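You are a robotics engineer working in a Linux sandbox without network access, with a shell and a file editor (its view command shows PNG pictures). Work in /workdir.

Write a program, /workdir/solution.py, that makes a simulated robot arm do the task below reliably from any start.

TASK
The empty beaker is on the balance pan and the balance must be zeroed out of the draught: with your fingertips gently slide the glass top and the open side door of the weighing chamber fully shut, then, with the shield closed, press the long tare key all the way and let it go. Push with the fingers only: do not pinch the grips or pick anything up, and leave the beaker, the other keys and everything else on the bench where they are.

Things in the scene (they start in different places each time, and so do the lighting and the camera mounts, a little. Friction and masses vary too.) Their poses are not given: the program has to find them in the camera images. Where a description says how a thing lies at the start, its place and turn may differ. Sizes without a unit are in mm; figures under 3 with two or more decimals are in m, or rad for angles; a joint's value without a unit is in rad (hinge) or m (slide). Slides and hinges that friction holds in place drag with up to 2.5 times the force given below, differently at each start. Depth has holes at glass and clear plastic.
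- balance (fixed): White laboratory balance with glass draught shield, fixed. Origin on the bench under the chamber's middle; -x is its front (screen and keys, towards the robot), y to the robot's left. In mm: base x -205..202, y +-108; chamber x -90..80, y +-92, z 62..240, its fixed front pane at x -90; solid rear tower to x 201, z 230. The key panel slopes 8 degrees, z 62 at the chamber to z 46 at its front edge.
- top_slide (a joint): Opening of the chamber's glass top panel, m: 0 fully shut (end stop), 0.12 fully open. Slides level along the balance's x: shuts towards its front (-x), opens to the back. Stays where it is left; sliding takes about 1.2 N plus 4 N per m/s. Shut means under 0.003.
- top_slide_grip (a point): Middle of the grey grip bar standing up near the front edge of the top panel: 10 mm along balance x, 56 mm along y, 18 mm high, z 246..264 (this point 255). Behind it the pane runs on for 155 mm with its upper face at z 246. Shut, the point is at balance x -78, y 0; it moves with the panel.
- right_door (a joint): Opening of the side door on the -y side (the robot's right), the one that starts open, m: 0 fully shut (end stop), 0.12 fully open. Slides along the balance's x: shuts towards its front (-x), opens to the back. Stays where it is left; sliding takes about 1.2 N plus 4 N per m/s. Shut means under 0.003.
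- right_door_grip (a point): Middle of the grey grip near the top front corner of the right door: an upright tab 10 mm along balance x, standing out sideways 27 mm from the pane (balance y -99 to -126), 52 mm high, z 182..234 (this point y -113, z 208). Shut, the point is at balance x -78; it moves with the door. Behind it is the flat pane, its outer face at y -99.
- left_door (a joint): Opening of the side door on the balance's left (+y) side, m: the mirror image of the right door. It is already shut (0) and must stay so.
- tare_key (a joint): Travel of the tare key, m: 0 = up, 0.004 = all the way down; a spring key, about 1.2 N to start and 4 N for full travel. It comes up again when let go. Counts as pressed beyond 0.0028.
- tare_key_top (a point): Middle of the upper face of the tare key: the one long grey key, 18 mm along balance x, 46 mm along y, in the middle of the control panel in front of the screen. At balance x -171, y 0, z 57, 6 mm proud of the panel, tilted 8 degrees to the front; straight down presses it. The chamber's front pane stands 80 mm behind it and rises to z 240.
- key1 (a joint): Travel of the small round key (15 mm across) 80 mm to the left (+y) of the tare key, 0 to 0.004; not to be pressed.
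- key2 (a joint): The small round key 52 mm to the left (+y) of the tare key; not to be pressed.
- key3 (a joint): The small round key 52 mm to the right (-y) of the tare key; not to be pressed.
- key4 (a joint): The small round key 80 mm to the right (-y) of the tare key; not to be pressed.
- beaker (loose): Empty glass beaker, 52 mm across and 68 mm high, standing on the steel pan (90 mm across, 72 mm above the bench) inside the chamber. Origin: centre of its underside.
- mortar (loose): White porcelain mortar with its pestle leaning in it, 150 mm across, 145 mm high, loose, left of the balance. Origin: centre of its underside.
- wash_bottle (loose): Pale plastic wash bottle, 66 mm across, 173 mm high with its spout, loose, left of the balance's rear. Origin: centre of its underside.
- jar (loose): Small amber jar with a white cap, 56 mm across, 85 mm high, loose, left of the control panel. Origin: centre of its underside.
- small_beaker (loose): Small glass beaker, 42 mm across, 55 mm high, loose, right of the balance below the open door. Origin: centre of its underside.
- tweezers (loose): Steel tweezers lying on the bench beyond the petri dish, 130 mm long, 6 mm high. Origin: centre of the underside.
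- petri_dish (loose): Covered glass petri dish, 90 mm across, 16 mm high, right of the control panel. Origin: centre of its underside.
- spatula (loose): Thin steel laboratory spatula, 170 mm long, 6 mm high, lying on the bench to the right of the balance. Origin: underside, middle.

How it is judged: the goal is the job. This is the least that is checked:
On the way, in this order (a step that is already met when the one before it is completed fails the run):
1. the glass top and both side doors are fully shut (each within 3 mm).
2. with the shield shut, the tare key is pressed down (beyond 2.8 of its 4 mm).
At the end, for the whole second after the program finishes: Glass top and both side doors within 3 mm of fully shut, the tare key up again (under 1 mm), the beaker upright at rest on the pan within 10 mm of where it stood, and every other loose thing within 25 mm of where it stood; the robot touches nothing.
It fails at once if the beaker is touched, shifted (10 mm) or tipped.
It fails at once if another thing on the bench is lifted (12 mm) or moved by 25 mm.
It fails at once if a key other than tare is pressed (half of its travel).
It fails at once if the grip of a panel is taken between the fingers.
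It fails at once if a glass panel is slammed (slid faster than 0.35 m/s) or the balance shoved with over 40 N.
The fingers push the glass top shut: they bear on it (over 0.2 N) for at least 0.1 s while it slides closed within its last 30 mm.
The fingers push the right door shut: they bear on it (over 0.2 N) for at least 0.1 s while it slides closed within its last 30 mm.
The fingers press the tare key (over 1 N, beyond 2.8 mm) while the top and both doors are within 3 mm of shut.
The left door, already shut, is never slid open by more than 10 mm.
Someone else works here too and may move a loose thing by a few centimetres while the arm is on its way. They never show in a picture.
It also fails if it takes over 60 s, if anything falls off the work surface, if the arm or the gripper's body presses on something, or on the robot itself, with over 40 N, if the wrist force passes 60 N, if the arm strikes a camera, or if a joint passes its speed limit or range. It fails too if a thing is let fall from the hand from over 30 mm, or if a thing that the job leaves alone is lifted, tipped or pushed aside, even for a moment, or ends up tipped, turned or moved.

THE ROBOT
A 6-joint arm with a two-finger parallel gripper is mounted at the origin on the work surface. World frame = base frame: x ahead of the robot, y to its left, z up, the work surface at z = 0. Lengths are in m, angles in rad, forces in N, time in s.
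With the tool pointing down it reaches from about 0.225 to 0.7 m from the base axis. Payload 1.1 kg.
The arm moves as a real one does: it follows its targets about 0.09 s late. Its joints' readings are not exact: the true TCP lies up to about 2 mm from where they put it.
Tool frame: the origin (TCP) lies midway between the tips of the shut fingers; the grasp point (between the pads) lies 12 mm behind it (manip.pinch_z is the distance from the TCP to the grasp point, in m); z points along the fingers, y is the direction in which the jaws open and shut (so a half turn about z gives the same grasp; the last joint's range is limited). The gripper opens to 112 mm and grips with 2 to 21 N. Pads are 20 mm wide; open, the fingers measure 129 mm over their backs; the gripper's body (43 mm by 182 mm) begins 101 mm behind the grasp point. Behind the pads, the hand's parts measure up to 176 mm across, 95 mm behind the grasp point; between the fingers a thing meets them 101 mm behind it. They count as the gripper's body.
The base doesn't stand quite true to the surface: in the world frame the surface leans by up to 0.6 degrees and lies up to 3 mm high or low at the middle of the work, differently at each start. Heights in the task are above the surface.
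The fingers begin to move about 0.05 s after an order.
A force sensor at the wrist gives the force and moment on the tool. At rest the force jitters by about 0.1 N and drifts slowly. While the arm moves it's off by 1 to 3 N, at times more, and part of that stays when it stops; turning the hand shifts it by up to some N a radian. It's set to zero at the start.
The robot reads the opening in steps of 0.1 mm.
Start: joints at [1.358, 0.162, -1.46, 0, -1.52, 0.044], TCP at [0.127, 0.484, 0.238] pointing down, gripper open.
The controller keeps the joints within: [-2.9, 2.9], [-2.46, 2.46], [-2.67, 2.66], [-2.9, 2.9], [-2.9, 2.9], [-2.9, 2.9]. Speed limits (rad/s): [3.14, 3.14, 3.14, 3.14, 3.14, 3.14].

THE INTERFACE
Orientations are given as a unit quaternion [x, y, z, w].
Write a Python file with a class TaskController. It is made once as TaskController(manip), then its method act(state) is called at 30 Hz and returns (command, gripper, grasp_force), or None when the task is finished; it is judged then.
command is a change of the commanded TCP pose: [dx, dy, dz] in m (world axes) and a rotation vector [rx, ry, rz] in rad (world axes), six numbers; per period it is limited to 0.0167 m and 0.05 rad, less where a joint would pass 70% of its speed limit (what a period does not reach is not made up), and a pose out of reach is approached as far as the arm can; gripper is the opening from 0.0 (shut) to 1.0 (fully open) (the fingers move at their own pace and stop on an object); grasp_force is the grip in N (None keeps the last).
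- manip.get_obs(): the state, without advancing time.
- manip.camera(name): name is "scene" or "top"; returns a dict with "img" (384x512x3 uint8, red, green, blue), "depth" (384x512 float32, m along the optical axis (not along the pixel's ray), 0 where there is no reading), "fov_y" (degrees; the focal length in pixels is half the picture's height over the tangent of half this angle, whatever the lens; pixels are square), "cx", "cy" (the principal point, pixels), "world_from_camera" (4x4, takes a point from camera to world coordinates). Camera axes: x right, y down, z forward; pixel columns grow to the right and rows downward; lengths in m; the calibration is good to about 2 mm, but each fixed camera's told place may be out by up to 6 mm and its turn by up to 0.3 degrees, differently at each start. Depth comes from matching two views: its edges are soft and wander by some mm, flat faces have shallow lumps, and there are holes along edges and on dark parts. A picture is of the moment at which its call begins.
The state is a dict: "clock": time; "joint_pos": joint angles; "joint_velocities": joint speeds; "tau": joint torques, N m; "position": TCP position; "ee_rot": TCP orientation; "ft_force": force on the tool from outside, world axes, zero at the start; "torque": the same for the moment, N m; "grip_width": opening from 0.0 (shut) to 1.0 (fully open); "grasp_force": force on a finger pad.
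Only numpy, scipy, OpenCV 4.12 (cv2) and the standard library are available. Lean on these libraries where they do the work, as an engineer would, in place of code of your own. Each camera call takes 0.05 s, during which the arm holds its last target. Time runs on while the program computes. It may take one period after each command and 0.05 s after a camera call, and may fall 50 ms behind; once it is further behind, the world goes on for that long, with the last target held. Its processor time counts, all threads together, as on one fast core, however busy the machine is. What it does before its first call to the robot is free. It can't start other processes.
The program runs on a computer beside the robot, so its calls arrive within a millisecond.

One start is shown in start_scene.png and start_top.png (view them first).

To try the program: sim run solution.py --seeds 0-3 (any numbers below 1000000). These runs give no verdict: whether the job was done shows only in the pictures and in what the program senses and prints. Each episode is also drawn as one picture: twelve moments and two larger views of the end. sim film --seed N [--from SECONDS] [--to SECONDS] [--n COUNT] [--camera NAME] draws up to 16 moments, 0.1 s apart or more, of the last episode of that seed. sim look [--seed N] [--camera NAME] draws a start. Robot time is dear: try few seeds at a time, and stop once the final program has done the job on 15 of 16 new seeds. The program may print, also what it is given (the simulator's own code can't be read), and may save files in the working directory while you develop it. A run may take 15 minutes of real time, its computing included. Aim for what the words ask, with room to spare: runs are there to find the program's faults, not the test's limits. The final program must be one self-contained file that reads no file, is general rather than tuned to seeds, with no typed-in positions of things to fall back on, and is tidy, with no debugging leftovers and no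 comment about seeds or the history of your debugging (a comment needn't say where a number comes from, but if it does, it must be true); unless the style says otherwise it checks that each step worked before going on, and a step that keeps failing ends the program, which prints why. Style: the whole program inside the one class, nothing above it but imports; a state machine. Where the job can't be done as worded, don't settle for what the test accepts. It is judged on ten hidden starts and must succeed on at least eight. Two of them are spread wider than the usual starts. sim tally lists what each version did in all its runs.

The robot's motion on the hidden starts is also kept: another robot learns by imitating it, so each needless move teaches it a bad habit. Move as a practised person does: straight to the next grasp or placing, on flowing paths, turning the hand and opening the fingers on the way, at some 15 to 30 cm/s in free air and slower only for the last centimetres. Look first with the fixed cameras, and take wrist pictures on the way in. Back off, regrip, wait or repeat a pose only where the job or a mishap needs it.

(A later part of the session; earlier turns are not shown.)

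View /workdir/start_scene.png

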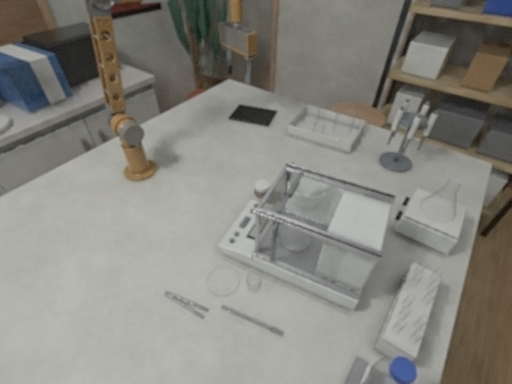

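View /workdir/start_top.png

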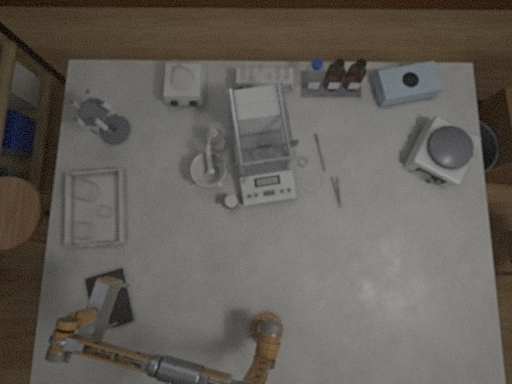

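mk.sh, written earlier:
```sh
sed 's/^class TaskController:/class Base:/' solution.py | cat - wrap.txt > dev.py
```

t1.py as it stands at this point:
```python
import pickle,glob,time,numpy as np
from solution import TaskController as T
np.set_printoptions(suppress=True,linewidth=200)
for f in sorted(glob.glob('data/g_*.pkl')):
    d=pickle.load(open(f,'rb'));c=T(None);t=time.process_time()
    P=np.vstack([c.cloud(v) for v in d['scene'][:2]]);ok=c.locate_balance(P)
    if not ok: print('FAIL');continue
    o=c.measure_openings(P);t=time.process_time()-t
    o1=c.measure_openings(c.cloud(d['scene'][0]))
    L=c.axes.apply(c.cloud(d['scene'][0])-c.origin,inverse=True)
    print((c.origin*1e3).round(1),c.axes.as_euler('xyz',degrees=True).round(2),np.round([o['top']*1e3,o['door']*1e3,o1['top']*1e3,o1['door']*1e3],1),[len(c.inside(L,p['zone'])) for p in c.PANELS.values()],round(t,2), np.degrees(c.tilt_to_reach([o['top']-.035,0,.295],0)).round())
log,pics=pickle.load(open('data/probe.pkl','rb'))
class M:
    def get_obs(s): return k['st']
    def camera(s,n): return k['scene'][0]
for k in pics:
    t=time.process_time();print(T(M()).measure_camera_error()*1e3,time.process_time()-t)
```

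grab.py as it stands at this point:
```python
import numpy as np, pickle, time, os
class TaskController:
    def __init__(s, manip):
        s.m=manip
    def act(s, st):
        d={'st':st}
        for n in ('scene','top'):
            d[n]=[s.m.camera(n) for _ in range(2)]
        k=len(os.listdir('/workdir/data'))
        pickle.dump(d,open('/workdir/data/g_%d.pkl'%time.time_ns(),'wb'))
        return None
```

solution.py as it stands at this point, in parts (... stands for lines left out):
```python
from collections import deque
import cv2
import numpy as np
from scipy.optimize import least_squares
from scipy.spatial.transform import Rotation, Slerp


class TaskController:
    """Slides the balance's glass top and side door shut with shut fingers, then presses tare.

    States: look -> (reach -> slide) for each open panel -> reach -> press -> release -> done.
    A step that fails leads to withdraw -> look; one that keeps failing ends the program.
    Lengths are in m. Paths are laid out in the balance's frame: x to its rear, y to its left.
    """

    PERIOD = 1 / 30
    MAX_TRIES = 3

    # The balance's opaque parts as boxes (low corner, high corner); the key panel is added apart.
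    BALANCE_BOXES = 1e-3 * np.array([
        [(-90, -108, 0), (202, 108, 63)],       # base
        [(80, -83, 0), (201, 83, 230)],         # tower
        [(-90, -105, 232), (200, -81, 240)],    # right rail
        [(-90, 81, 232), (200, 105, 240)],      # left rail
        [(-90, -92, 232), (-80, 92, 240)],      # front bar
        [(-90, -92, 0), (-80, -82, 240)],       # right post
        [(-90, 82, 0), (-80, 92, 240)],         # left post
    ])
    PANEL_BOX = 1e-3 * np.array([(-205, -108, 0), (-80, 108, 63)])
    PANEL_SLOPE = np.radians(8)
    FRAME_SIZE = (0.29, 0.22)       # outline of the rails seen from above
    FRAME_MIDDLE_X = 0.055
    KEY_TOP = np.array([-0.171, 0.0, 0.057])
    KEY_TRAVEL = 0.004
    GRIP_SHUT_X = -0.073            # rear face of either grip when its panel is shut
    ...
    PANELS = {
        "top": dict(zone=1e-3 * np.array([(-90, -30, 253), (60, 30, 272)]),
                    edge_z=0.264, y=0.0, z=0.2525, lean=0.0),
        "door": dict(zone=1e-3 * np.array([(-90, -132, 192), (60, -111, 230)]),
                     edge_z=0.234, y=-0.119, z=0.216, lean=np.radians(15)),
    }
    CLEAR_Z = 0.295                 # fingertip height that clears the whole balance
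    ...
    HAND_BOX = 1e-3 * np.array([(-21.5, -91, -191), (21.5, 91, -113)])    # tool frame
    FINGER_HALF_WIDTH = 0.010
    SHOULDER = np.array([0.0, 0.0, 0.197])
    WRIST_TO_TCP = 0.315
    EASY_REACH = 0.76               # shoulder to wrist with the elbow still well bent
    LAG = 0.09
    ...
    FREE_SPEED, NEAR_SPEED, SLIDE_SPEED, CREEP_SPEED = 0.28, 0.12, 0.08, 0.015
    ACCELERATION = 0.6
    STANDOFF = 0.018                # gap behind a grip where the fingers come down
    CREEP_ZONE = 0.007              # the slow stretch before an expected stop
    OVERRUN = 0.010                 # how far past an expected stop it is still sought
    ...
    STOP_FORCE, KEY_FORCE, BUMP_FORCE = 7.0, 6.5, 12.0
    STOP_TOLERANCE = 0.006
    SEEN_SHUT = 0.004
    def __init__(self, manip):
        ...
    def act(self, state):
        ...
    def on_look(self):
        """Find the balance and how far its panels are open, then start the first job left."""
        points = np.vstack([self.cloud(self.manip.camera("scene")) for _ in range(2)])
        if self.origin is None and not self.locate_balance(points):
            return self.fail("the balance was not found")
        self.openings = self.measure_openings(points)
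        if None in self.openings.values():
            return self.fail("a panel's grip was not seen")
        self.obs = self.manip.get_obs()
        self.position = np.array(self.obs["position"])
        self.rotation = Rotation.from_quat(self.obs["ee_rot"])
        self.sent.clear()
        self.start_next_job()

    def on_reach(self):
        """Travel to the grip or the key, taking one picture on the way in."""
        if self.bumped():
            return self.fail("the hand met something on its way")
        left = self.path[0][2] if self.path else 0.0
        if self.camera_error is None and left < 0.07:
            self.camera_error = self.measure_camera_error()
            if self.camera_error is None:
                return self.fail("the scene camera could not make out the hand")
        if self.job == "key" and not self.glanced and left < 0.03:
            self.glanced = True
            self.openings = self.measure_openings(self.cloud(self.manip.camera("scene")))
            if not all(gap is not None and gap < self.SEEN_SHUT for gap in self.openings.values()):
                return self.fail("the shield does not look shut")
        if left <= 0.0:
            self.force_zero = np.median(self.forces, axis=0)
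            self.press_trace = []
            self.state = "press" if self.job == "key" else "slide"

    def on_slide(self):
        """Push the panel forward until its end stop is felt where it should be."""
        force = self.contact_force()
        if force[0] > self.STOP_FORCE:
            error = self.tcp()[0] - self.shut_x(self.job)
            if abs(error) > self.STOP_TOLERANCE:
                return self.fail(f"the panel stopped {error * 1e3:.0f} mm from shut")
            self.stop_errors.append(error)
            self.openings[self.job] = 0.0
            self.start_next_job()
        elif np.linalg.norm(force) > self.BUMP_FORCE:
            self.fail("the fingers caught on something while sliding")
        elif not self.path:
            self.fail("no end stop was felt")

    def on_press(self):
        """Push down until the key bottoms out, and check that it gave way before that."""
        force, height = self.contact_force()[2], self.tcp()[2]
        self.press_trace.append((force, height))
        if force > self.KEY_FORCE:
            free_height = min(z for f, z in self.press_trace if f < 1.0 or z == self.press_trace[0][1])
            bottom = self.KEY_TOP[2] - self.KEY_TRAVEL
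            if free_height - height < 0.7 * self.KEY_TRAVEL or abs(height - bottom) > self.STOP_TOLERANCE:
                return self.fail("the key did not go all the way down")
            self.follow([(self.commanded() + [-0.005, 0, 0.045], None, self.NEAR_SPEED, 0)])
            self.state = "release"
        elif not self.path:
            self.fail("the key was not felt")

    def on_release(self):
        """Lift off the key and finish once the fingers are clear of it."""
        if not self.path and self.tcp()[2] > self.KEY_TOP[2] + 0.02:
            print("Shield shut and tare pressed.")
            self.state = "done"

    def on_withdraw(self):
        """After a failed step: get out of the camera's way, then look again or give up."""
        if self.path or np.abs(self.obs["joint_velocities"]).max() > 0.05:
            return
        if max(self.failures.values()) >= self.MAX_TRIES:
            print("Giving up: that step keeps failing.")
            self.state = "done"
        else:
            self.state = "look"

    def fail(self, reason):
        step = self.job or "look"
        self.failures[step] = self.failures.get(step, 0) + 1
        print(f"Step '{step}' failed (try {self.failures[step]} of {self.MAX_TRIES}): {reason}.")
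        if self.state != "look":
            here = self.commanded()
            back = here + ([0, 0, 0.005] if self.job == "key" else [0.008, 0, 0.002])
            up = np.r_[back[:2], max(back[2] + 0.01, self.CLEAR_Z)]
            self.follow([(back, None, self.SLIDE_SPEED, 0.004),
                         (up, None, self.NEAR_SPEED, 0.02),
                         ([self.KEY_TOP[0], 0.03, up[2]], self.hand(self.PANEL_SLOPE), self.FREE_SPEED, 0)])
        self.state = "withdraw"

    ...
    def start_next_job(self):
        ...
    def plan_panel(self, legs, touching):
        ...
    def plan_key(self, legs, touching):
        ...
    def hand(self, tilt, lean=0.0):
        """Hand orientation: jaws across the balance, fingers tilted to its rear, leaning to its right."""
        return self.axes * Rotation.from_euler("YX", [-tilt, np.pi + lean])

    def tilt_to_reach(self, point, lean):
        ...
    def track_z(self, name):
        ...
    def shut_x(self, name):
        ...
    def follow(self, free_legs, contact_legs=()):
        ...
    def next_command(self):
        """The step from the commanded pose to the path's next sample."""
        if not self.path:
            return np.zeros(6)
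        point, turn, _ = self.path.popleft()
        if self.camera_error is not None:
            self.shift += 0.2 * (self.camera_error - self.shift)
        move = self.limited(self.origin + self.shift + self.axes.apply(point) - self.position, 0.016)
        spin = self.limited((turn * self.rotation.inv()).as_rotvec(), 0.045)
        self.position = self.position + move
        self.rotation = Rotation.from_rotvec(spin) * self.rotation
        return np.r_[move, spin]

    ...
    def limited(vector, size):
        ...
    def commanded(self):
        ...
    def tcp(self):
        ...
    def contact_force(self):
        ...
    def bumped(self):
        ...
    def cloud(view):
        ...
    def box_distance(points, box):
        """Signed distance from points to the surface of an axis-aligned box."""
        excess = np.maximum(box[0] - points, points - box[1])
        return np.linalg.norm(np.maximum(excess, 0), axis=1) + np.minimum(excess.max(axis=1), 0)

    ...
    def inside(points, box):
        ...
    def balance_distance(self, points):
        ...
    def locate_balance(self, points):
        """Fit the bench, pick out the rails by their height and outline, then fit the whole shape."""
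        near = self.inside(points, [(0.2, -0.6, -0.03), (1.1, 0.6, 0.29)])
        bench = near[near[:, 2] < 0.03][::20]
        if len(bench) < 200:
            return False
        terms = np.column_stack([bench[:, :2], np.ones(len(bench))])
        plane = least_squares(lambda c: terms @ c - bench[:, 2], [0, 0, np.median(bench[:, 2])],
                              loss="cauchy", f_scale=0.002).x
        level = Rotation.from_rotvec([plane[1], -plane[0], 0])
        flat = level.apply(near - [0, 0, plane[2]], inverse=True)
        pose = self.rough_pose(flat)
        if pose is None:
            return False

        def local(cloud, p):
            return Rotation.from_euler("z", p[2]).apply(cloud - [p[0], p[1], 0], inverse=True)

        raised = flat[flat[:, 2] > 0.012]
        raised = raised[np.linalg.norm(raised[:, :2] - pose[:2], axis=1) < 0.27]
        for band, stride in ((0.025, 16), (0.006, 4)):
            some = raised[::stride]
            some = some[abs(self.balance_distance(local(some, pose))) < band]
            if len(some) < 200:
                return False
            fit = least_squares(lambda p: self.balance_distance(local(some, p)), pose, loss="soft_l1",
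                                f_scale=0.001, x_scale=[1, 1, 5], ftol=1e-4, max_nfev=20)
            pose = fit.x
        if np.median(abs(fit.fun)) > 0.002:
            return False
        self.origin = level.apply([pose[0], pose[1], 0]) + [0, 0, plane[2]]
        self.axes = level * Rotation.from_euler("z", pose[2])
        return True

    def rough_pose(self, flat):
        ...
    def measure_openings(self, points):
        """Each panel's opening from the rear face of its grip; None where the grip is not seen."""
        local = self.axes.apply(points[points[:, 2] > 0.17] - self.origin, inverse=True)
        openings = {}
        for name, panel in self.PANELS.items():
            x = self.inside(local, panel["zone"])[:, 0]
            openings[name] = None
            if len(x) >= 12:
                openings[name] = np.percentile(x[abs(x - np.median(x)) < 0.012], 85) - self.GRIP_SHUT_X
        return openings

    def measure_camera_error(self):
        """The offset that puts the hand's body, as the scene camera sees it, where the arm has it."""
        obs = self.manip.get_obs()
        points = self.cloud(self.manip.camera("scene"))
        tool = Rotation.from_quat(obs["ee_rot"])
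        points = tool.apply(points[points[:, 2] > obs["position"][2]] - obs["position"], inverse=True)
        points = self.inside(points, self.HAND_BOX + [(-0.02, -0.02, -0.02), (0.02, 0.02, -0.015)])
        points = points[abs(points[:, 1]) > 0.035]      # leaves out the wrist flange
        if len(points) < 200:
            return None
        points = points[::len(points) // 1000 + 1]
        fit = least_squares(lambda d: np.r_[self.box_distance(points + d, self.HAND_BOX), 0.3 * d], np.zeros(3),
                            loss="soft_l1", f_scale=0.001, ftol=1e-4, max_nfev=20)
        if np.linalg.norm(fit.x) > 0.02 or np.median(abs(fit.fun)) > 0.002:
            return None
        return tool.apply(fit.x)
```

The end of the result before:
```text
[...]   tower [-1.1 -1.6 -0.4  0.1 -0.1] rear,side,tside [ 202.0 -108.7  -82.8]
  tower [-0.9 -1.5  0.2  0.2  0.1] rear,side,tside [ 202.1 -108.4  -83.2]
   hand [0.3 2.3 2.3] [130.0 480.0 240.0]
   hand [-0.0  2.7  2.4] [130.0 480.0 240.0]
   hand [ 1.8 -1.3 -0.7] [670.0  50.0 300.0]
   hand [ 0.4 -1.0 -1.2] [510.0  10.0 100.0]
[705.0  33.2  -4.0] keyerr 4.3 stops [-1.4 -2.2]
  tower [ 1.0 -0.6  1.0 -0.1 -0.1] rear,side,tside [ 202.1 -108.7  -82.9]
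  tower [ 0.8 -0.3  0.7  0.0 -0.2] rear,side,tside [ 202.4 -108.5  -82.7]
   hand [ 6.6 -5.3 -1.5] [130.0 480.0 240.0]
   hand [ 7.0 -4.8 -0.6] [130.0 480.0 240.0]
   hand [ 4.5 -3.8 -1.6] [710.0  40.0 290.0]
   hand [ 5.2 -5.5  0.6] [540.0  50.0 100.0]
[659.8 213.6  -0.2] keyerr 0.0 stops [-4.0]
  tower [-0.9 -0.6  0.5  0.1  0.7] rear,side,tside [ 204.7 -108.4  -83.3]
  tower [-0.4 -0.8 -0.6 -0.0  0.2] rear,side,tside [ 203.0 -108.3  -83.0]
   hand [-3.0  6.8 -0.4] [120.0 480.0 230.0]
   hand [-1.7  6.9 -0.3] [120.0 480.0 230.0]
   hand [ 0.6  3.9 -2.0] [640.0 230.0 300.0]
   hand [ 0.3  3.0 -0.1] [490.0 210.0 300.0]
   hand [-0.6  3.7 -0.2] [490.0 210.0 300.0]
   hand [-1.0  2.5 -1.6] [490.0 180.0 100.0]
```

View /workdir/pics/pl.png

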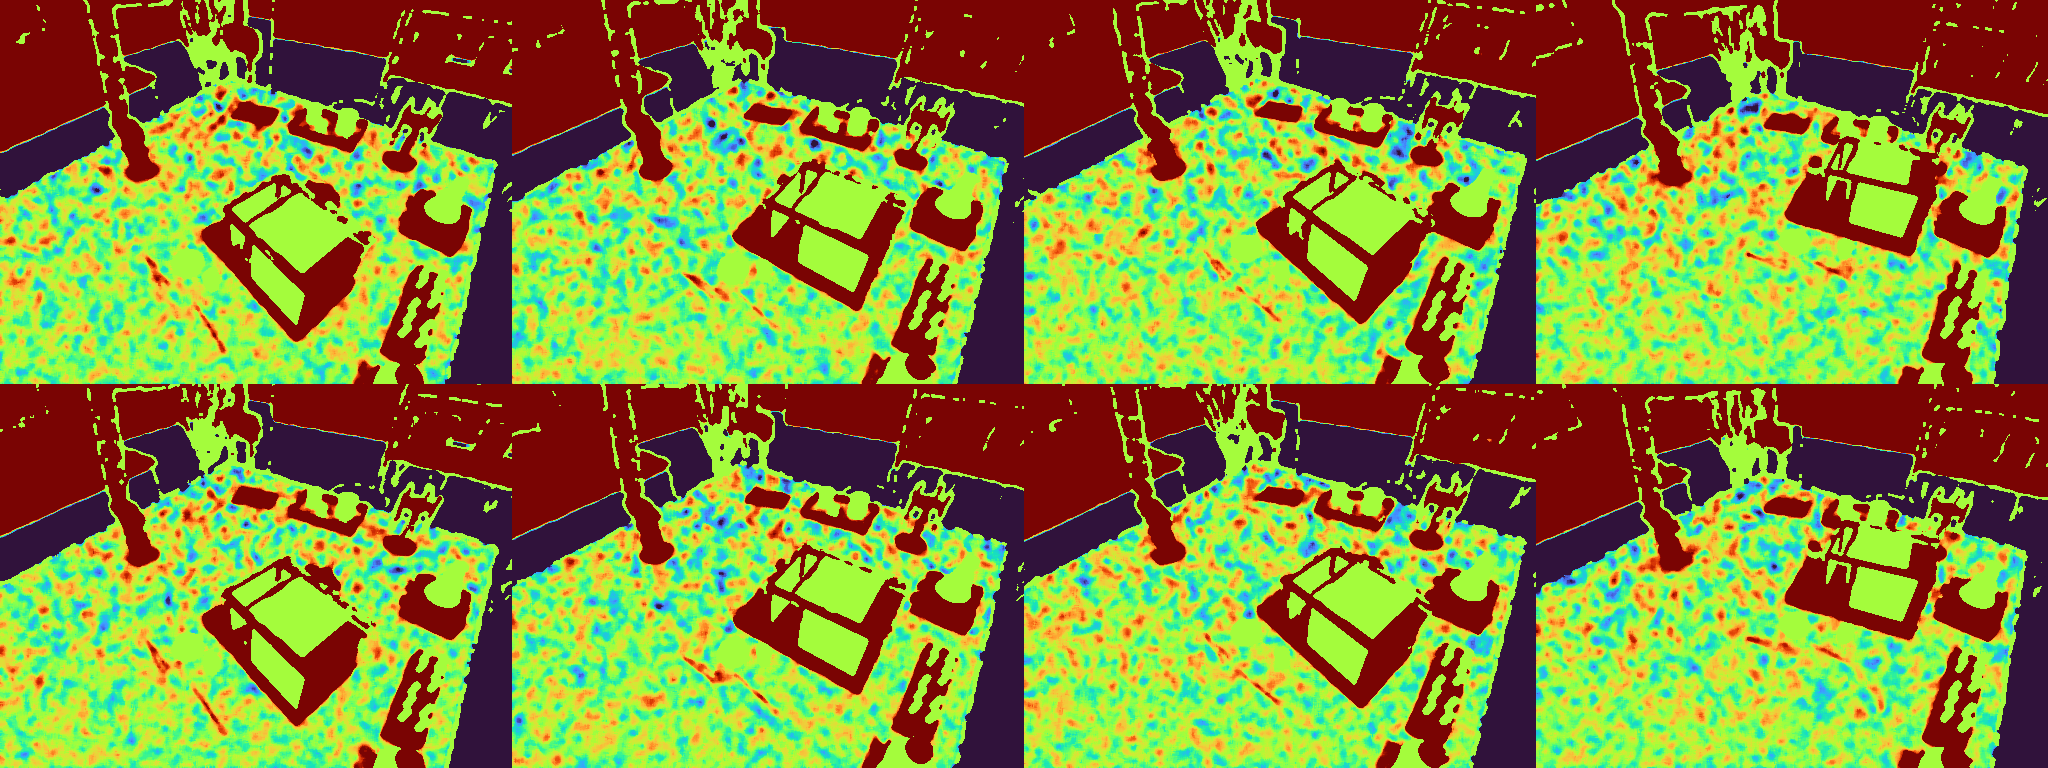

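```bash
cd /workdir; cat > solution.py <<'E'
from collections import deque, namedtuple

import cv2
import numpy as np
from scipy.optimize import least_squares
from scipy.spatial.transform import Rotation, Slerp


class TaskController:
    """Slides the balance's glass top and side door shut with shut fingers, then presses tare.

    States: look -> (reach -> slide) for each open panel -> reach -> press -> release -> done.
    A step that fails leads to withdraw -> look; one that keeps failing ends the program.
    Lengths are in m. Paths are laid out in the balance's frame: x to its rear, y to its left.
    """

    # A straight stretch of path to `point`, whose corner with the next is rounded over `blend`.
    Leg = namedtuple("Leg", "point speed blend", defaults=[0.0])
    # One period of a path; `to_go` is the distance left before the part that makes contact.
    Sample = namedtuple("Sample", "point rotation to_go")
    # `zone`: where the grip can be. `edge_z`: its upper edge. `y`, `z`: the track of the
    # fingertips' lowest edge. `lean`: how far the hand leans outward to clear the rail.
    Panel = namedtuple("Panel", "zone edge_z y z lean")

    # The balance. Boxes are (low corner, high corner).
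    BALANCE_BOXES = 1e-3 * np.array([
        [(-90, -108, 0), (202, 108, 63)],       # base
        [(80, -83, 0), (201, 83, 229.5)],       # tower
        [(-90, -105, 232), (200, -81, 239.5)],  # right rail
        [(-90, 81, 232), (200, 105, 239.5)],    # left rail
        [(-90, -92, 232), (-80, 92, 239.5)],    # front bar
        [(-90, -92, 0), (-80, -82, 239.5)],     # right post
        [(-90, 82, 0), (-80, 92, 239.5)],       # left post
    ])
    KEYPAD_BOX = 1e-3 * np.array([(-205, -108, 0), (-80, 108, 63)])
    KEYPAD_SLOPE = np.radians(8)
    KEYPAD_REAR_X, KEYPAD_REAR_Z = -0.090, 0.062
    RAIL_Z, RAIL_OUTLINE, RAIL_MIDDLE_X = 0.238, (0.29, 0.22), 0.055
    KEY_TOP = np.array([-0.171, 0.0, 0.057])
    KEY_TRAVEL = 0.004
    GRIP_SHUT_X = -0.073            # rear face of either grip when its panel is shut
    PANELS = {
        "top": Panel(1e-3 * np.array([(-90, -30, 253), (60, 30, 272)]), 0.264, 0.0, 0.2525, 0.0),
        "door": Panel(1e-3 * np.array([(-90, -132, 192), (60, -111, 230)]), 0.234, -0.119, 0.215,
                      np.radians(15)),
    }
    CLEAR_Z = 0.295                 # fingertip height that clears the whole balance
    SKIM_Z = 0.270                  # fingertip height for crossing the shut glass top

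    # The robot.
    PERIOD = 1 / 30
    START_TARGET = np.array([0.127, 0.484, 0.238])
    HAND_BOX = 1e-3 * np.array([(-21.5, -91, -191), (21.5, 91, -113)])    # tool frame
    FINGER_HALF_WIDTH = 0.010
    SHOULDER = np.array([0.0, 0.0, 0.197])
    WRIST_TO_TCP = 0.315
    EASY_REACH = 0.76               # shoulder to wrist with the elbow still well bent

    # Motion.
    FREE_SPEED, NEAR_SPEED, SLIDE_SPEED, CREEP_SPEED = 0.28, 0.13, 0.08, 0.015
    ACCELERATION = 0.6
    STANDOFF = 0.018                # gap behind a grip where the fingers come down
    OVERSHOOT = np.array([0.0, 0.003, -0.0025])     # the arm's swing past the end of that descent
    CREEP_ZONE = 0.005              # the slow stretch before an expected contact
    OVERRUN = 0.016                 # how far past an expected stop it is still sought

    # Checks.
    MAX_TRIES = 3
    TOUCH_FORCE, KEY_FORCE, STOP_FORCE, BUMP_FORCE = 1.0, 6.5, 7.0, 15.0
    STOP_TOLERANCE = 0.006
    SEEN_SHUT = 0.005

    def __init__(self, manip):
        self.manip = manip
        self.state = "look"
        self.job = None                     # "top", "door" or "key"
        self.failures = {}
        self.obs = None
        self.forces = deque(maxlen=12)
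        self.force_zero = np.zeros(3)

        self.origin = self.axes = None      # the balance's pose as the scene camera has it
        self.camera_error = None            # what to add to that camera's points
        self.shift = np.zeros(3)            # the part of camera_error that is blended in so far
        self.openings = {}
        self.stop_errors = []               # felt minus expected x of each end stop
        self.shield_checked = False
        self.key_touch_z = None

        self.position = self.rotation = None    # commanded TCP pose
        self.path = deque()
        self.tilt = 0.0

    def act(self, state):
        self.obs = state
        if self.position is None:
            # At the start the arm may rest some mm off its target, and commands add to the target.
            at_start = np.linalg.norm(state["position"] - self.START_TARGET) < 0.012
            self.position = np.array(self.START_TARGET if at_start else state["position"])
            self.rotation = Rotation.from_quat(state["ee_rot"])
        self.forces.append(np.array(state["ft_force"]))
        getattr(self, "on_" + self.state)()
        if self.state == "done":
            return None
        return self.next_command(), 0.0, 5.0

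    # ------------------------------------------------------------------ states

    def on_look(self):
        """Find the balance and how far its panels are open, then start the first job left."""
        points = np.vstack([self.scene_cloud() for _ in range(2)])
        if self.origin is None and not self.locate_balance(points):
            return self.fail("the balance was not found")
        self.openings = self.measure_openings(points)
        if None in self.openings.values():
            return self.fail("a panel's grip was not seen")
        self.start_next_job()

    def on_reach(self):
        """Travel to a grip or the key. On the way in, correct the camera and check the shield."""
        if np.linalg.norm(self.contact_force()) > self.BUMP_FORCE:
            return self.fail("the hand met something on its way")
        to_go = self.path[0].to_go
        if self.camera_error is None and to_go < 0.07:
            self.camera_error = self.measure_camera_error()
            if self.camera_error is None:
                return self.fail("the scene camera could not make out the hand")
        if self.job == "key" and not self.shield_checked and to_go < 0.03:
            self.shield_checked = True
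            self.openings = self.measure_openings(self.scene_cloud())
            if any(gap is None or gap > self.SEEN_SHUT for gap in self.openings.values()):
                return self.fail("the shield does not look shut")
        if to_go <= 0:
            self.force_zero = np.median(self.forces, axis=0)
            self.key_touch_z = self.tcp()[2]
            self.state = "press" if self.job == "key" else "slide"

    def on_slide(self):
        """Push the panel forward until its end stop is felt where it should be."""
        force = self.contact_force()
        if force[0] > self.STOP_FORCE:
            x, _, z = self.tcp()
            error = x - self.shut_x(z)
            if error > self.STOP_TOLERANCE:
                return self.fail(f"the panel stopped {error * 1e3:.0f} mm short of shut")
            self.stop_errors.append(error)
            self.openings[self.job] = 0.0
            self.start_next_job(leaving=self.job)
        elif np.linalg.norm(force) > self.BUMP_FORCE:
            self.fail("the fingers caught on something while sliding")
        elif not self.path:
            self.fail("no end stop was felt")

    def on_press(self):
        """Push down until the key bottoms out, and check that it gave way before that."""
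        force, height = self.contact_force()[2], self.tcp()[2]
        if force < self.TOUCH_FORCE:
            self.key_touch_z = height
        if force > self.KEY_FORCE:
            gave_way = self.key_touch_z - height > self.KEY_TRAVEL / 2
            if not gave_way or height > self.KEY_TOP[2] + self.STOP_TOLERANCE:
                return self.fail("the key did not go down")
            self.follow([self.Leg(self.commanded() + [-0.005, 0, 0.045], self.NEAR_SPEED)], self.rotation)
            self.state = "release"
        elif not self.path:
            self.fail("the key was not felt")

    def on_release(self):
        """Lift off the key and finish once the fingers are clear of it."""
        if self.path:
            return
        if self.tcp()[2] < self.key_touch_z + 0.01:
            return self.fail("the fingers did not come off the key")
        print("Shield shut and tare pressed.")
        self.state = "done"

    def on_withdraw(self):
        """After a failed step: get out of the camera's way, then look again or give up."""
        if self.path:
            return
        if max(self.failures.values()) < self.MAX_TRIES:
            self.state = "look"
        else:
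            print("Giving up: that step keeps failing.")
            self.state = "done"

    def fail(self, reason):
        step = "look" if self.state == "look" else self.job
        self.failures[step] = self.failures.get(step, 0) + 1
        print(f"Step '{step}' failed (try {self.failures[step]} of {self.MAX_TRIES}): {reason}.")
        if self.state != "look":
            self.plan_withdrawal()
        self.state = "withdraw"

    # ------------------------------------------------------------------ planning

    def start_next_job(self, leaving=None):
        """Plan the first open panel, or else the key. `leaving` is the grip the fingers are on."""
        self.job = next((name for name in self.PANELS if self.openings[name] > self.SEEN_SHUT), "key")
        if self.job == "key":
            self.plan_key(leaving)
        else:
            self.plan_panel(leaving)
        self.state = "reach"

    def plan_panel(self, leaving):
        """Come down behind the grip, along the hand's lean, and run on into the push."""
        panel = self.PANELS[self.job]
        back = self.openings[self.job] + self.STANDOFF
        self.tilt = self.tilt_to_reach([self.GRIP_SHUT_X + back + 0.02, panel.y, self.CLEAR_Z], panel.lean)
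        track_z = panel.z + self.FINGER_HALF_WIDTH * np.sin(self.tilt)
        shut = np.array([self.shut_x(track_z), panel.y, track_z])
        down = shut + [back, 0, 0] - self.OVERSHOOT
        rise = (self.SKIM_Z if leaving else self.CLEAR_Z) - down[2]
        above = down + [0, -rise * np.tan(panel.lean), rise]
        if leaving:
            first = self.Leg(self.tcp() + [0.012, 0, 0.004], self.NEAR_SPEED, 0.008)
        else:
            crest = 0.6 * self.commanded()[:2] + 0.4 * above[:2]
            first = self.Leg(np.r_[crest, self.CLEAR_Z + 0.01], self.FREE_SPEED, 0.2)
        self.follow([first,
                     self.Leg(above, self.FREE_SPEED, 0.025),
                     self.Leg(down, self.NEAR_SPEED, 0.010),
                     self.Leg(down - [0.011, 0, 0], self.SLIDE_SPEED)],
                    self.hand(self.tilt, panel.lean),
                    [self.Leg(shut + [self.CREEP_ZONE, 0, 0], self.SLIDE_SPEED),
                     self.Leg(shut - [self.OVERRUN, 0, 0], self.CREEP_SPEED)])

    def plan_key(self, leaving):
        """Get in front of the chamber and come down onto the key, fingertips flat on it."""
        key = self.KEY_TOP + [np.mean(self.stop_errors or [0.0]), 0, 0]
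        here = self.tcp()
        legs = [self.Leg(here + [0.009, -0.002, 0], self.NEAR_SPEED, 0.007)] if leaving else []
        if leaving == "door":
            legs += [self.Leg(here + [0.007, -0.036, 0], self.FREE_SPEED, 0.02),
                     self.Leg([-0.135, here[1] - 0.030, here[2] - 0.015], self.FREE_SPEED, 0.04)]
        elif leaving == "top":
            legs += [self.Leg([here[0] + 0.009, 0, self.CLEAR_Z], self.NEAR_SPEED, 0.015),
                     self.Leg([key[0], 0, self.CLEAR_Z], self.FREE_SPEED, 0.05)]
        legs += [self.Leg(key + [0, 0, 0.045], self.FREE_SPEED, 0.03),
                 self.Leg(key + [0, 0, self.CREEP_ZONE], self.NEAR_SPEED)]
        self.shield_checked = False
        self.follow(legs, self.hand(self.KEYPAD_SLOPE),
                    [self.Leg(key - [0, 0, self.OVERRUN], self.CREEP_SPEED)])

    def plan_withdrawal(self):
        """Ease off whatever the fingers touch, rise, and wait in front of the chamber."""
        away = {"top": [0.012, 0, 0.004], "door": [0.012, -0.012, 0.004], "key": [0, 0, 0.01]}[self.job]
        clear = self.commanded() + away
        up = np.r_[clear[:2], max(clear[2] + 0.01, self.CLEAR_Z)]
        self.follow([self.Leg(clear, self.SLIDE_SPEED, 0.005),
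                     self.Leg(up, self.NEAR_SPEED, 0.015),
                     self.Leg([self.KEY_TOP[0], 0.03, up[2]], self.FREE_SPEED)],
                    self.hand(max(self.tilt, self.KEYPAD_SLOPE)))

    def hand(self, tilt, lean=0.0):
        """Hand orientation: jaws across the balance, fingers tilted to its rear, leaning to its right."""
        return self.axes * Rotation.from_euler("YX", [-tilt, np.pi + lean])

    def tilt_to_reach(self, point, lean):
        """The least tilt of the fingers, from 10 to 40 degrees, that brings a point within easy reach."""
        target = self.origin + self.axes.apply(point)
        for tilt in np.radians(np.arange(10, 41)):
            wrist = target - self.hand(tilt, lean).apply([0, 0, self.WRIST_TO_TCP])
            if np.linalg.norm(wrist - self.SHOULDER) < self.EASY_REACH:
                break
        return tilt

    def shut_x(self, z):
        """TCP x at which the tilted fingers, at TCP height z, bear on the shut panel's grip."""
        overlap = self.PANELS[self.job].edge_z - z
        return self.GRIP_SHUT_X + self.FINGER_HALF_WIDTH / np.cos(self.tilt) + overlap * np.tan(self.tilt)

    # ------------------------------------------------------------------ motion

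    def follow(self, free_legs, rotation, contact_legs=()):
        """Lay out one flowing path from the commanded pose, turning to `rotation` on the way."""
        legs = [*free_legs, *contact_legs]
        corners = np.array([self.commanded()] + [leg.point for leg in legs], float)
        lengths = np.linalg.norm(np.diff(corners, axis=0), axis=1)
        headings = np.diff(corners, axis=0) / lengths[:, None]
        ends = np.r_[0, np.cumsum(lengths)]
        s = np.linspace(0, ends[-1], int(ends[-1] / 0.0005) + 3)
        points = np.column_stack([np.interp(s, ends, axis) for axis in corners.T])
        for i, leg in enumerate(legs[:-1]):
            blend = min(leg.blend, 0.6 * lengths[i], 0.6 * lengths[i + 1])
            if blend > 0:
                weight = np.maximum(blend - abs(s - ends[i + 1]), 0) ** 2 / (4 * blend)
                points += np.outer(weight, headings[i + 1] - headings[i])

        speed_limits = np.array([leg.speed for leg in legs])[np.searchsorted(ends, s[1:-1]) - 1]
        times = self.arrival_times(points, speed_limits)
        ticks = np.arange(self.PERIOD, times[-1] + self.PERIOD, self.PERIOD)
        samples = np.column_stack([np.interp(ticks, times, axis) for axis in points.T])
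        free_end = ends[len(free_legs)]
        turn_end = free_end - 0.04 if contact_legs else free_end
        phase = np.minimum(ticks / np.interp(turn_end, s, times), 1)
        eased = (1 - np.cos(np.pi * phase)) / 2
        turns = Slerp([0, 1], Rotation.concatenate([self.rotation, rotation]))(eased)
        self.path = deque(map(self.Sample, samples, turns, free_end - np.interp(ticks, times, s)))

    def arrival_times(self, points, speed_limits):
        """When each point is passed, from rest to rest, within the speed and acceleration limits."""
        steps = np.diff(points, axis=0)
        ds = np.linalg.norm(steps, axis=1)
        curvature = np.linalg.norm(np.diff(steps / ds[:, None], axis=0), axis=1) / ds[1:]
        squared = np.r_[0, np.minimum(speed_limits ** 2, self.ACCELERATION / (curvature + 1e-9)), 0]
        ramp = 2 * self.ACCELERATION * np.r_[0, np.cumsum(ds)]
        speeding_up = np.minimum.accumulate(squared - ramp) + ramp
        slowing_down = np.minimum.accumulate((squared + ramp)[::-1])[::-1] - ramp
        speed = np.sqrt(np.maximum(np.minimum(speeding_up, slowing_down), 0))
        return np.r_[0, np.cumsum(2 * ds / (speed[1:] + speed[:-1]))]

    def next_command(self):
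        """The step from the commanded pose to the path's next sample."""
        if not self.path:
            return np.zeros(6)
        sample = self.path.popleft()
        if self.camera_error is not None:
            self.shift += 0.2 * (self.camera_error - self.shift)
        move = self.limited(self.origin + self.shift + self.axes.apply(sample.point) - self.position, 0.016)
        spin = self.limited((sample.rotation * self.rotation.inv()).as_rotvec(), 0.045)
        self.position = self.position + move
        self.rotation = Rotation.from_rotvec(spin) * self.rotation
        return np.r_[move, spin]

    @staticmethod
    def limited(vector, size):
        return vector * min(1.0, size / (np.linalg.norm(vector) + 1e-12))

    def commanded(self):
        return self.axes.apply(self.position - self.origin - self.shift, inverse=True)

    def tcp(self):
        return self.axes.apply(self.obs["position"] - self.origin - self.shift, inverse=True)

    def contact_force(self):
        return self.axes.apply(np.mean(list(self.forces)[-2:], axis=0) - self.force_zero, inverse=True)

    # ------------------------------------------------------------------ perception

    def scene_cloud(self):
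        """World points of a new scene picture, without the smeared pixels behind depth edges."""
        view = self.manip.camera("scene")
        depth = view["depth"]
        jump = cv2.dilate(depth, np.ones((3, 3))) - depth
        rows, cols = np.nonzero((depth > 0) & (depth < 1.6) & (jump < 0.03))
        focal = depth.shape[0] / 2 / np.tan(np.radians(view["fov_y"]) / 2)
        rays = np.column_stack([(cols - view["cx"]) / focal, (rows - view["cy"]) / focal, np.ones(len(rows))])
        pose = np.asarray(view["world_from_camera"])
        return (rays * depth[rows, cols, None]) @ pose[:3, :3].T + pose[:3, 3]

    @staticmethod
    def inside(points, box):
        return points[((points > box[0]) & (points < box[1])).all(axis=1)]

    @staticmethod
    def box_distance(points, box):
        """Signed distance from points to the surface of an axis-aligned box."""
        excess = np.maximum(box[0] - points, points - box[1])
        return np.linalg.norm(np.maximum(excess, 0), axis=1) + np.minimum(excess.max(axis=1), 0)

    def balance_distance(self, pose, points):
        """Signed distance from points to the opaque parts of a balance at pose (x, y, z, yaw)."""
        local = Rotation.from_euler("z", pose[3]).apply(points - pose[:3], inverse=True)
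        slope_z = self.KEYPAD_REAR_Z + (local[:, 0] - self.KEYPAD_REAR_X) * np.tan(self.KEYPAD_SLOPE)
        keypad = np.maximum(self.box_distance(local, self.KEYPAD_BOX), local[:, 2] - slope_z)
        return np.min([keypad] + [self.box_distance(local, box) for box in self.BALANCE_BOXES], axis=0)

    def locate_balance(self, points):
        """Fit the bench, pick out the rails by their height and outline, then fit the whole shape."""
        near = self.inside(points, [(0.2, -0.6, -0.03), (1.1, 0.6, 0.29)])
        bench = near[near[:, 2] < 0.03][::20]
        if len(bench) < 200:
            return False
        terms = np.column_stack([bench[:, :2], np.ones(len(bench))])
        plane = least_squares(lambda c: terms @ c - bench[:, 2], [0, 0, np.median(bench[:, 2])],
                              loss="cauchy", f_scale=0.002).x
        level = Rotation.from_rotvec([plane[1], -plane[0], 0])
        flat = level.apply(near - [0, 0, plane[2]], inverse=True)
        pose = self.rough_pose(flat)
        if pose is None:
            return False

        raised = flat[(flat[:, 2] > 0.012) & (np.linalg.norm(flat[:, :2] - pose[:2], axis=1) < 0.27)]
        for band, stride in ((0.030, 16), (0.012, 16), (0.005, 3)):
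            some = raised[::stride]
            some = some[abs(self.balance_distance(pose, some)) < band]
            if len(some) < 150:
                return False
            fit = least_squares(self.balance_distance, pose, args=(some,), loss="soft_l1", f_scale=0.001,
                                x_scale=[1, 1, 1, 5], ftol=1e-4, max_nfev=20)
            pose = fit.x
        if np.median(abs(fit.fun)) > 0.002:
            return False
        self.origin = level.apply(pose[:3]) + [0, 0, plane[2]]
        self.axes = level * Rotation.from_euler("z", pose[3])
        return True

    def rough_pose(self, flat):
        """Pose of the blob at rail height whose outline is most like the rails', front to the robot."""
        high = flat[abs(flat[:, 2] - self.RAIL_Z) < 0.012, :2]
        if len(high) < 200:
            return None
        cells = ((high - high.min(axis=0)) / 0.005).astype(int)
        grid = np.zeros(cells.max(axis=0) + 1, np.uint8)
        grid[tuple(cells.T)] = 1
        count, labels = cv2.connectedComponents(cv2.dilate(grid, np.ones((3, 3))))
        best, least_misfit = None, 0.08
        for label in range(1, count):
            middle, sides, angle = cv2.minAreaRect(high[labels[tuple(cells.T)] == label].astype(np.float32))
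            misfit = np.abs(np.sort(sides)[::-1] - self.RAIL_OUTLINE).max()
            if misfit < least_misfit:
                long_side = angle if sides[0] > sides[1] else angle + 90
                yaw = np.radians((long_side + 90) % 180 - 90)
                best = np.r_[middle - self.RAIL_MIDDLE_X * np.array([np.cos(yaw), np.sin(yaw)]), 0, yaw]
                least_misfit = misfit
        return best

    def measure_openings(self, points):
        """Each panel's opening from the rear face of its grip; None where the grip is not seen."""
        local = self.axes.apply(points[points[:, 2] > 0.17] - self.origin, inverse=True)
        openings = dict.fromkeys(self.PANELS)
        for name, panel in self.PANELS.items():
            x = self.inside(local, panel.zone)[:, 0]
            if len(x) >= 12:
                grip = x[abs(x - np.percentile(x, 50, method="nearest")) < 0.012]
                openings[name] = np.percentile(grip, 85) - self.GRIP_SHUT_X
        return openings

    def measure_camera_error(self):
        """The offset that puts the hand's body, as the scene camera sees it, where the arm has it."""
        obs = self.manip.get_obs()
        points = self.scene_cloud()
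        tool = Rotation.from_quat(obs["ee_rot"])
        points = tool.apply(points[points[:, 2] > obs["position"][2]] - obs["position"], inverse=True)
        points = self.inside(points, self.HAND_BOX + [(-0.02, -0.02, -0.02), (0.02, 0.02, -0.015)])
        points = points[abs(points[:, 1]) > 0.035]      # leaves out the wrist flange
        if len(points) < 200:
            return None
        points = points[::len(points) // 1000 + 1]
        # The weak pull to zero settles any direction that the faces in view leave free.
        fit = least_squares(lambda d: np.r_[self.box_distance(points + d, self.HAND_BOX), 0.3 * d], np.zeros(3),
                            loss="soft_l1", f_scale=0.001, ftol=1e-4, max_nfev=20)
        if np.linalg.norm(fit.x) > 0.02 or np.median(abs(fit.fun)) > 0.002:
            return None
        return tool.apply(fit.x)
E
cat > t1.py <<'E'
import pickle,glob,time,numpy as np
from solution import TaskController as T
np.set_printoptions(suppress=True,linewidth=200,precision=1,floatmode='fixed')
class M:
    def __init__(s,v): s.v=iter(v)
    def camera(s,n): return next(s.v)
for f in sorted(glob.glob('data/g_*.pkl')):
    d=pickle.load(open(f,'rb'));c=T(M(d['scene']));t=time.process_time()
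    poses=[];bd=c.balance_distance
    def spy(p,x): poses.append(p.copy());return bd(p,x)
    c.balance_distance=spy
    P=np.vstack([c.scene_cloud() for v in range(2)]);ok=c.locate_balance(P)
    if not ok: print('FAIL');continue
    o=c.measure_openings(P);t=time.process_time()-t
    print(c.origin*1e3,'rough err',(poses[0]-poses[-1])*1e3,'dz',poses[-1][2:3]*1e3,np.array([o['top'],o['door']])*1e3,round(t,2),'start',(d['st']['position']-T.START_TARGET)*1e3)
E
OMP_NUM_THREADS=1 OPENBLAS_NUM_THREADS=1 python3 t1.py
python3 - <<'E'
s=open('wrap.txt').read()
s=s.replace("""            if (s.state,s.job)!=s.last:""","""            if (s.state,s.job)!=s.last:
                if s.state=='release': s.kz=(s.key_touch_z,s.tcp()[2])""").replace("print(round(st['clock'],2),s.state","if s.failures: print(round(st['clock'],2),s.state")
s=s.replace("            pickle.dump","""            mm=lambda v:np.round(np.array(v,float)*1e3,1)
            print('seen shut',mm(list(s.openings.values())),'key touch/bottom',mm(getattr(s,'kz',(0,0))))
            for j in('top','door'):
                L=[l for l in s.log if l['job']==j and l['state']=='slide']
                if L:
                    X=np.array([l['tcp'] for l in L]);F=np.array([l['f']-l['f0'] for l in L])
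                    print(j,'y',mm([X[:,1].min(),X[:,1].max()]),'z',mm([X[:,2].min(),X[:,2].max()]),'slide F max',abs(F[:-8]).max(0).round(1),'med',np.median(F[:,0]).round(1))
            pickle.dump""")
open('wrap.txt','w').write(s)
E
sh mk.sh; sim run dev.py --seeds 1-4 | grep -v drawn
```

```text
[705.1  33.3  -2.9] rough err [-4.8 -2.6 -1.1  1.6] dz [1.1] [79.1 83.9] 0.25 start [-0.5  0.6  0.3]
[683.3  25.4  -1.6] rough err [-1.1 -3.2  0.3  3.1] dz [-0.3] [65.0 92.6] 0.22 start [ 0.5  0.4 -1.3]
[659.8 213.6   0.0] rough err [-0.6 -1.6 -0.2 -0.8] dz [0.2] [47.0 78.7] 0.25 start [-2.5 -2.0 -4.1]
[644.7 -49.9  10.4] rough err [ -2.4  -3.4   0.1 -14.9] dz [-0.1] [ 76.0 102.7] 0.25 start [-0.8  0.2  0.3]
[685.2 110.0   4.0] rough err [ -2.8   0.1  -0.7 -30.8] dz [0.7] [77.6 89.0] 0.25 start [-2.3 -0.9  0.3]
[623.8 171.7   2.1] rough err [-2.2 -4.4 -0.3 10.5] dz [0.3] [98.1 67.6] 0.18 start [-1.3 -1.4 -2.5]
[572.8 214.2   4.1] rough err [ -3.8  -2.2  -0.6 -11.5] dz [0.6] [70.3 42.8] 0.21 start [-0.0 -1.8 -2.5]
[ 611.0 -107.3    2.2] rough err [-2.3 -2.8 -0.5 -7.7] dz [0.5] [107.9  64.8] 0.19 start [-2.3 -1.0  0.3]
[680.7  92.3  -6.4] rough err [-2.1 -2.8 -0.6 13.6] dz [0.6] [75.1 91.9] 0.2 start [-2.3 -1.0  0.3]
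[606.9  30.8   1.3] rough err [ -1.5  -3.3  -0.5 -11.0] dz [0.5] [ 54.7 107.4] 0.19 start [-2.3 -0.9  0.3]
[665.0 -44.6   2.6] rough err [-3.1 -2.5 -0.0  4.6] dz [0.0] [54.6 60.1] 0.21 start [-2.0  0.7 -1.3]
[594.7 134.8  -3.3] rough err [-4.0 -0.1  0.1 19.9] dz [-0.1] [90.6 60.4] 0.21 start [ 0.1 -1.5  0.3]
[638.5 181.9  -6.3] rough err [-3.1 -1.3 -1.1  1.4] dz [1.1] [ 46.9 105.9] 0.16 start [ 0.1 -1.4 -1.3]
[673.5  61.2   3.7] rough err [ -1.5  -2.8  -0.3 -15.4] dz [0.3] [92.7 55.8] 0.13 start [ 0.0 -1.6  0.3]
[676.1 102.6  -2.0] rough err [-4.0 -4.5 -0.2 19.2] dz [0.2] [93.7 66.1] 0.17 start [-2.3 -0.8  0.3]
[625.1  85.0  -2.7] rough err [-3.0 -0.7 -0.9 25.0] dz [0.9] [60.9 57.5] 0.17 start [-0.5  0.6  0.3]
[597.9 -75.6   0.4] rough err [ -2.1  -4.0  -0.0 -15.5] dz [0.0] [100.9 103.6] 0.19 start [-1.6 -3.0 -2.5]
[677.2 -14.2  -1.6] rough err [ -2.1  -1.9  -0.9 -13.0] dz [0.9] [78.9 63.1] 0.21 start [-0.9 -1.6 -2.5]
seed 1: ran (13.03 s)
  peaks (forces smoothed over 0.04 s; joint_speed as a share of its limit): {'wrist_N': 10.8, 'joint_speed': 0.21}
  printed:
    Shield shut and tare pressed.
    origin [0.66  0.214 0.   ] yaw 12.9 camerr [-0.1  3.9 -1.9] stops [-2.8 -3. ]
    seen shut [0.6 1.6] key touch/bottom [56.4 52.8]
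    top y [-3.6 -0.8] z [254.8 255.9] slide F max [5.  0.9 1.5] med 2.7
    door y [-119.9 -117.8] z [218.6 220.4] slide F max [4.1 1.1 4.2] med 1.9
seed 2: ran (13.73 s)
  peaks (forces smoothed over 0.04 s; joint_speed as a share of its limit): {'wrist_N': 9.85, 'joint_speed': 0.22}
  printed:
    Shield shut and tare pressed.
    origin [ 0.705  0.033 -0.003] yaw -11.6 camerr [ 3.7 -4.5 -1.5] stops [-1.6 -2.1]
    seen shut [-0.6 -0.8] key touch/bottom [59.9 56. ]
    top y [-3.2 -0.8] z [255.2 256.7] slide F max [4.4 2.6 1.9] med 2.3
    door y [-119.7 -117.7] z [217.1 218.4] slide F max [3.9 1.  2.3] med 2.5
seed 3: ran (13.8 s)
  peaks (forces smoothed over 0.04 s; joint_speed as a share of its limit): {'wrist_N': 9.99, 'joint_speed': 0.23}
  printed:
    Shield shut and tare pressed.
    origin [ 0.684  0.025 -0.002] yaw 2.7 camerr [ 1.9 -1.4 -0.7] stops [-2.2 -3.3]
    seen shut [1.1 0.8] key touch/bottom [57.6 53.5]
    top y [-3.2 -1.2] z [254.4 255.5] slide F max [4.2 0.9 1.1] med 2.8
    door y [-119.8 -117.8] z [219.3 221. ] slide F max [4.1 2.  3. ] med 1.7
seed 4: ran (13.92 s, 0.05 s of it while the program computed)
  peaks (forces smoothed over 0.04 s; joint_speed as a share of its limit): {'wrist_N': 10.04, 'joint_speed': 0.23}
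  printed:
    Shield shut and tare pressed.
    origin [0.685 0.11  0.004] yaw -11.8 camerr [ 4.4 -2.7 -4.4] stops [-1.1 -1.7]
    seen shut [-0.4 -1.6] key touch/bottom [57.4 53.6]
    top y [-5.5 -0.5] z [255.5 257.4] slide F max [3.4 2.9 2.3] med 1.6
    door y [-121.7 -119.6] z [216.6 218.2] slide F max [4.3 2.1 1.2] med 1.6
4 run
```

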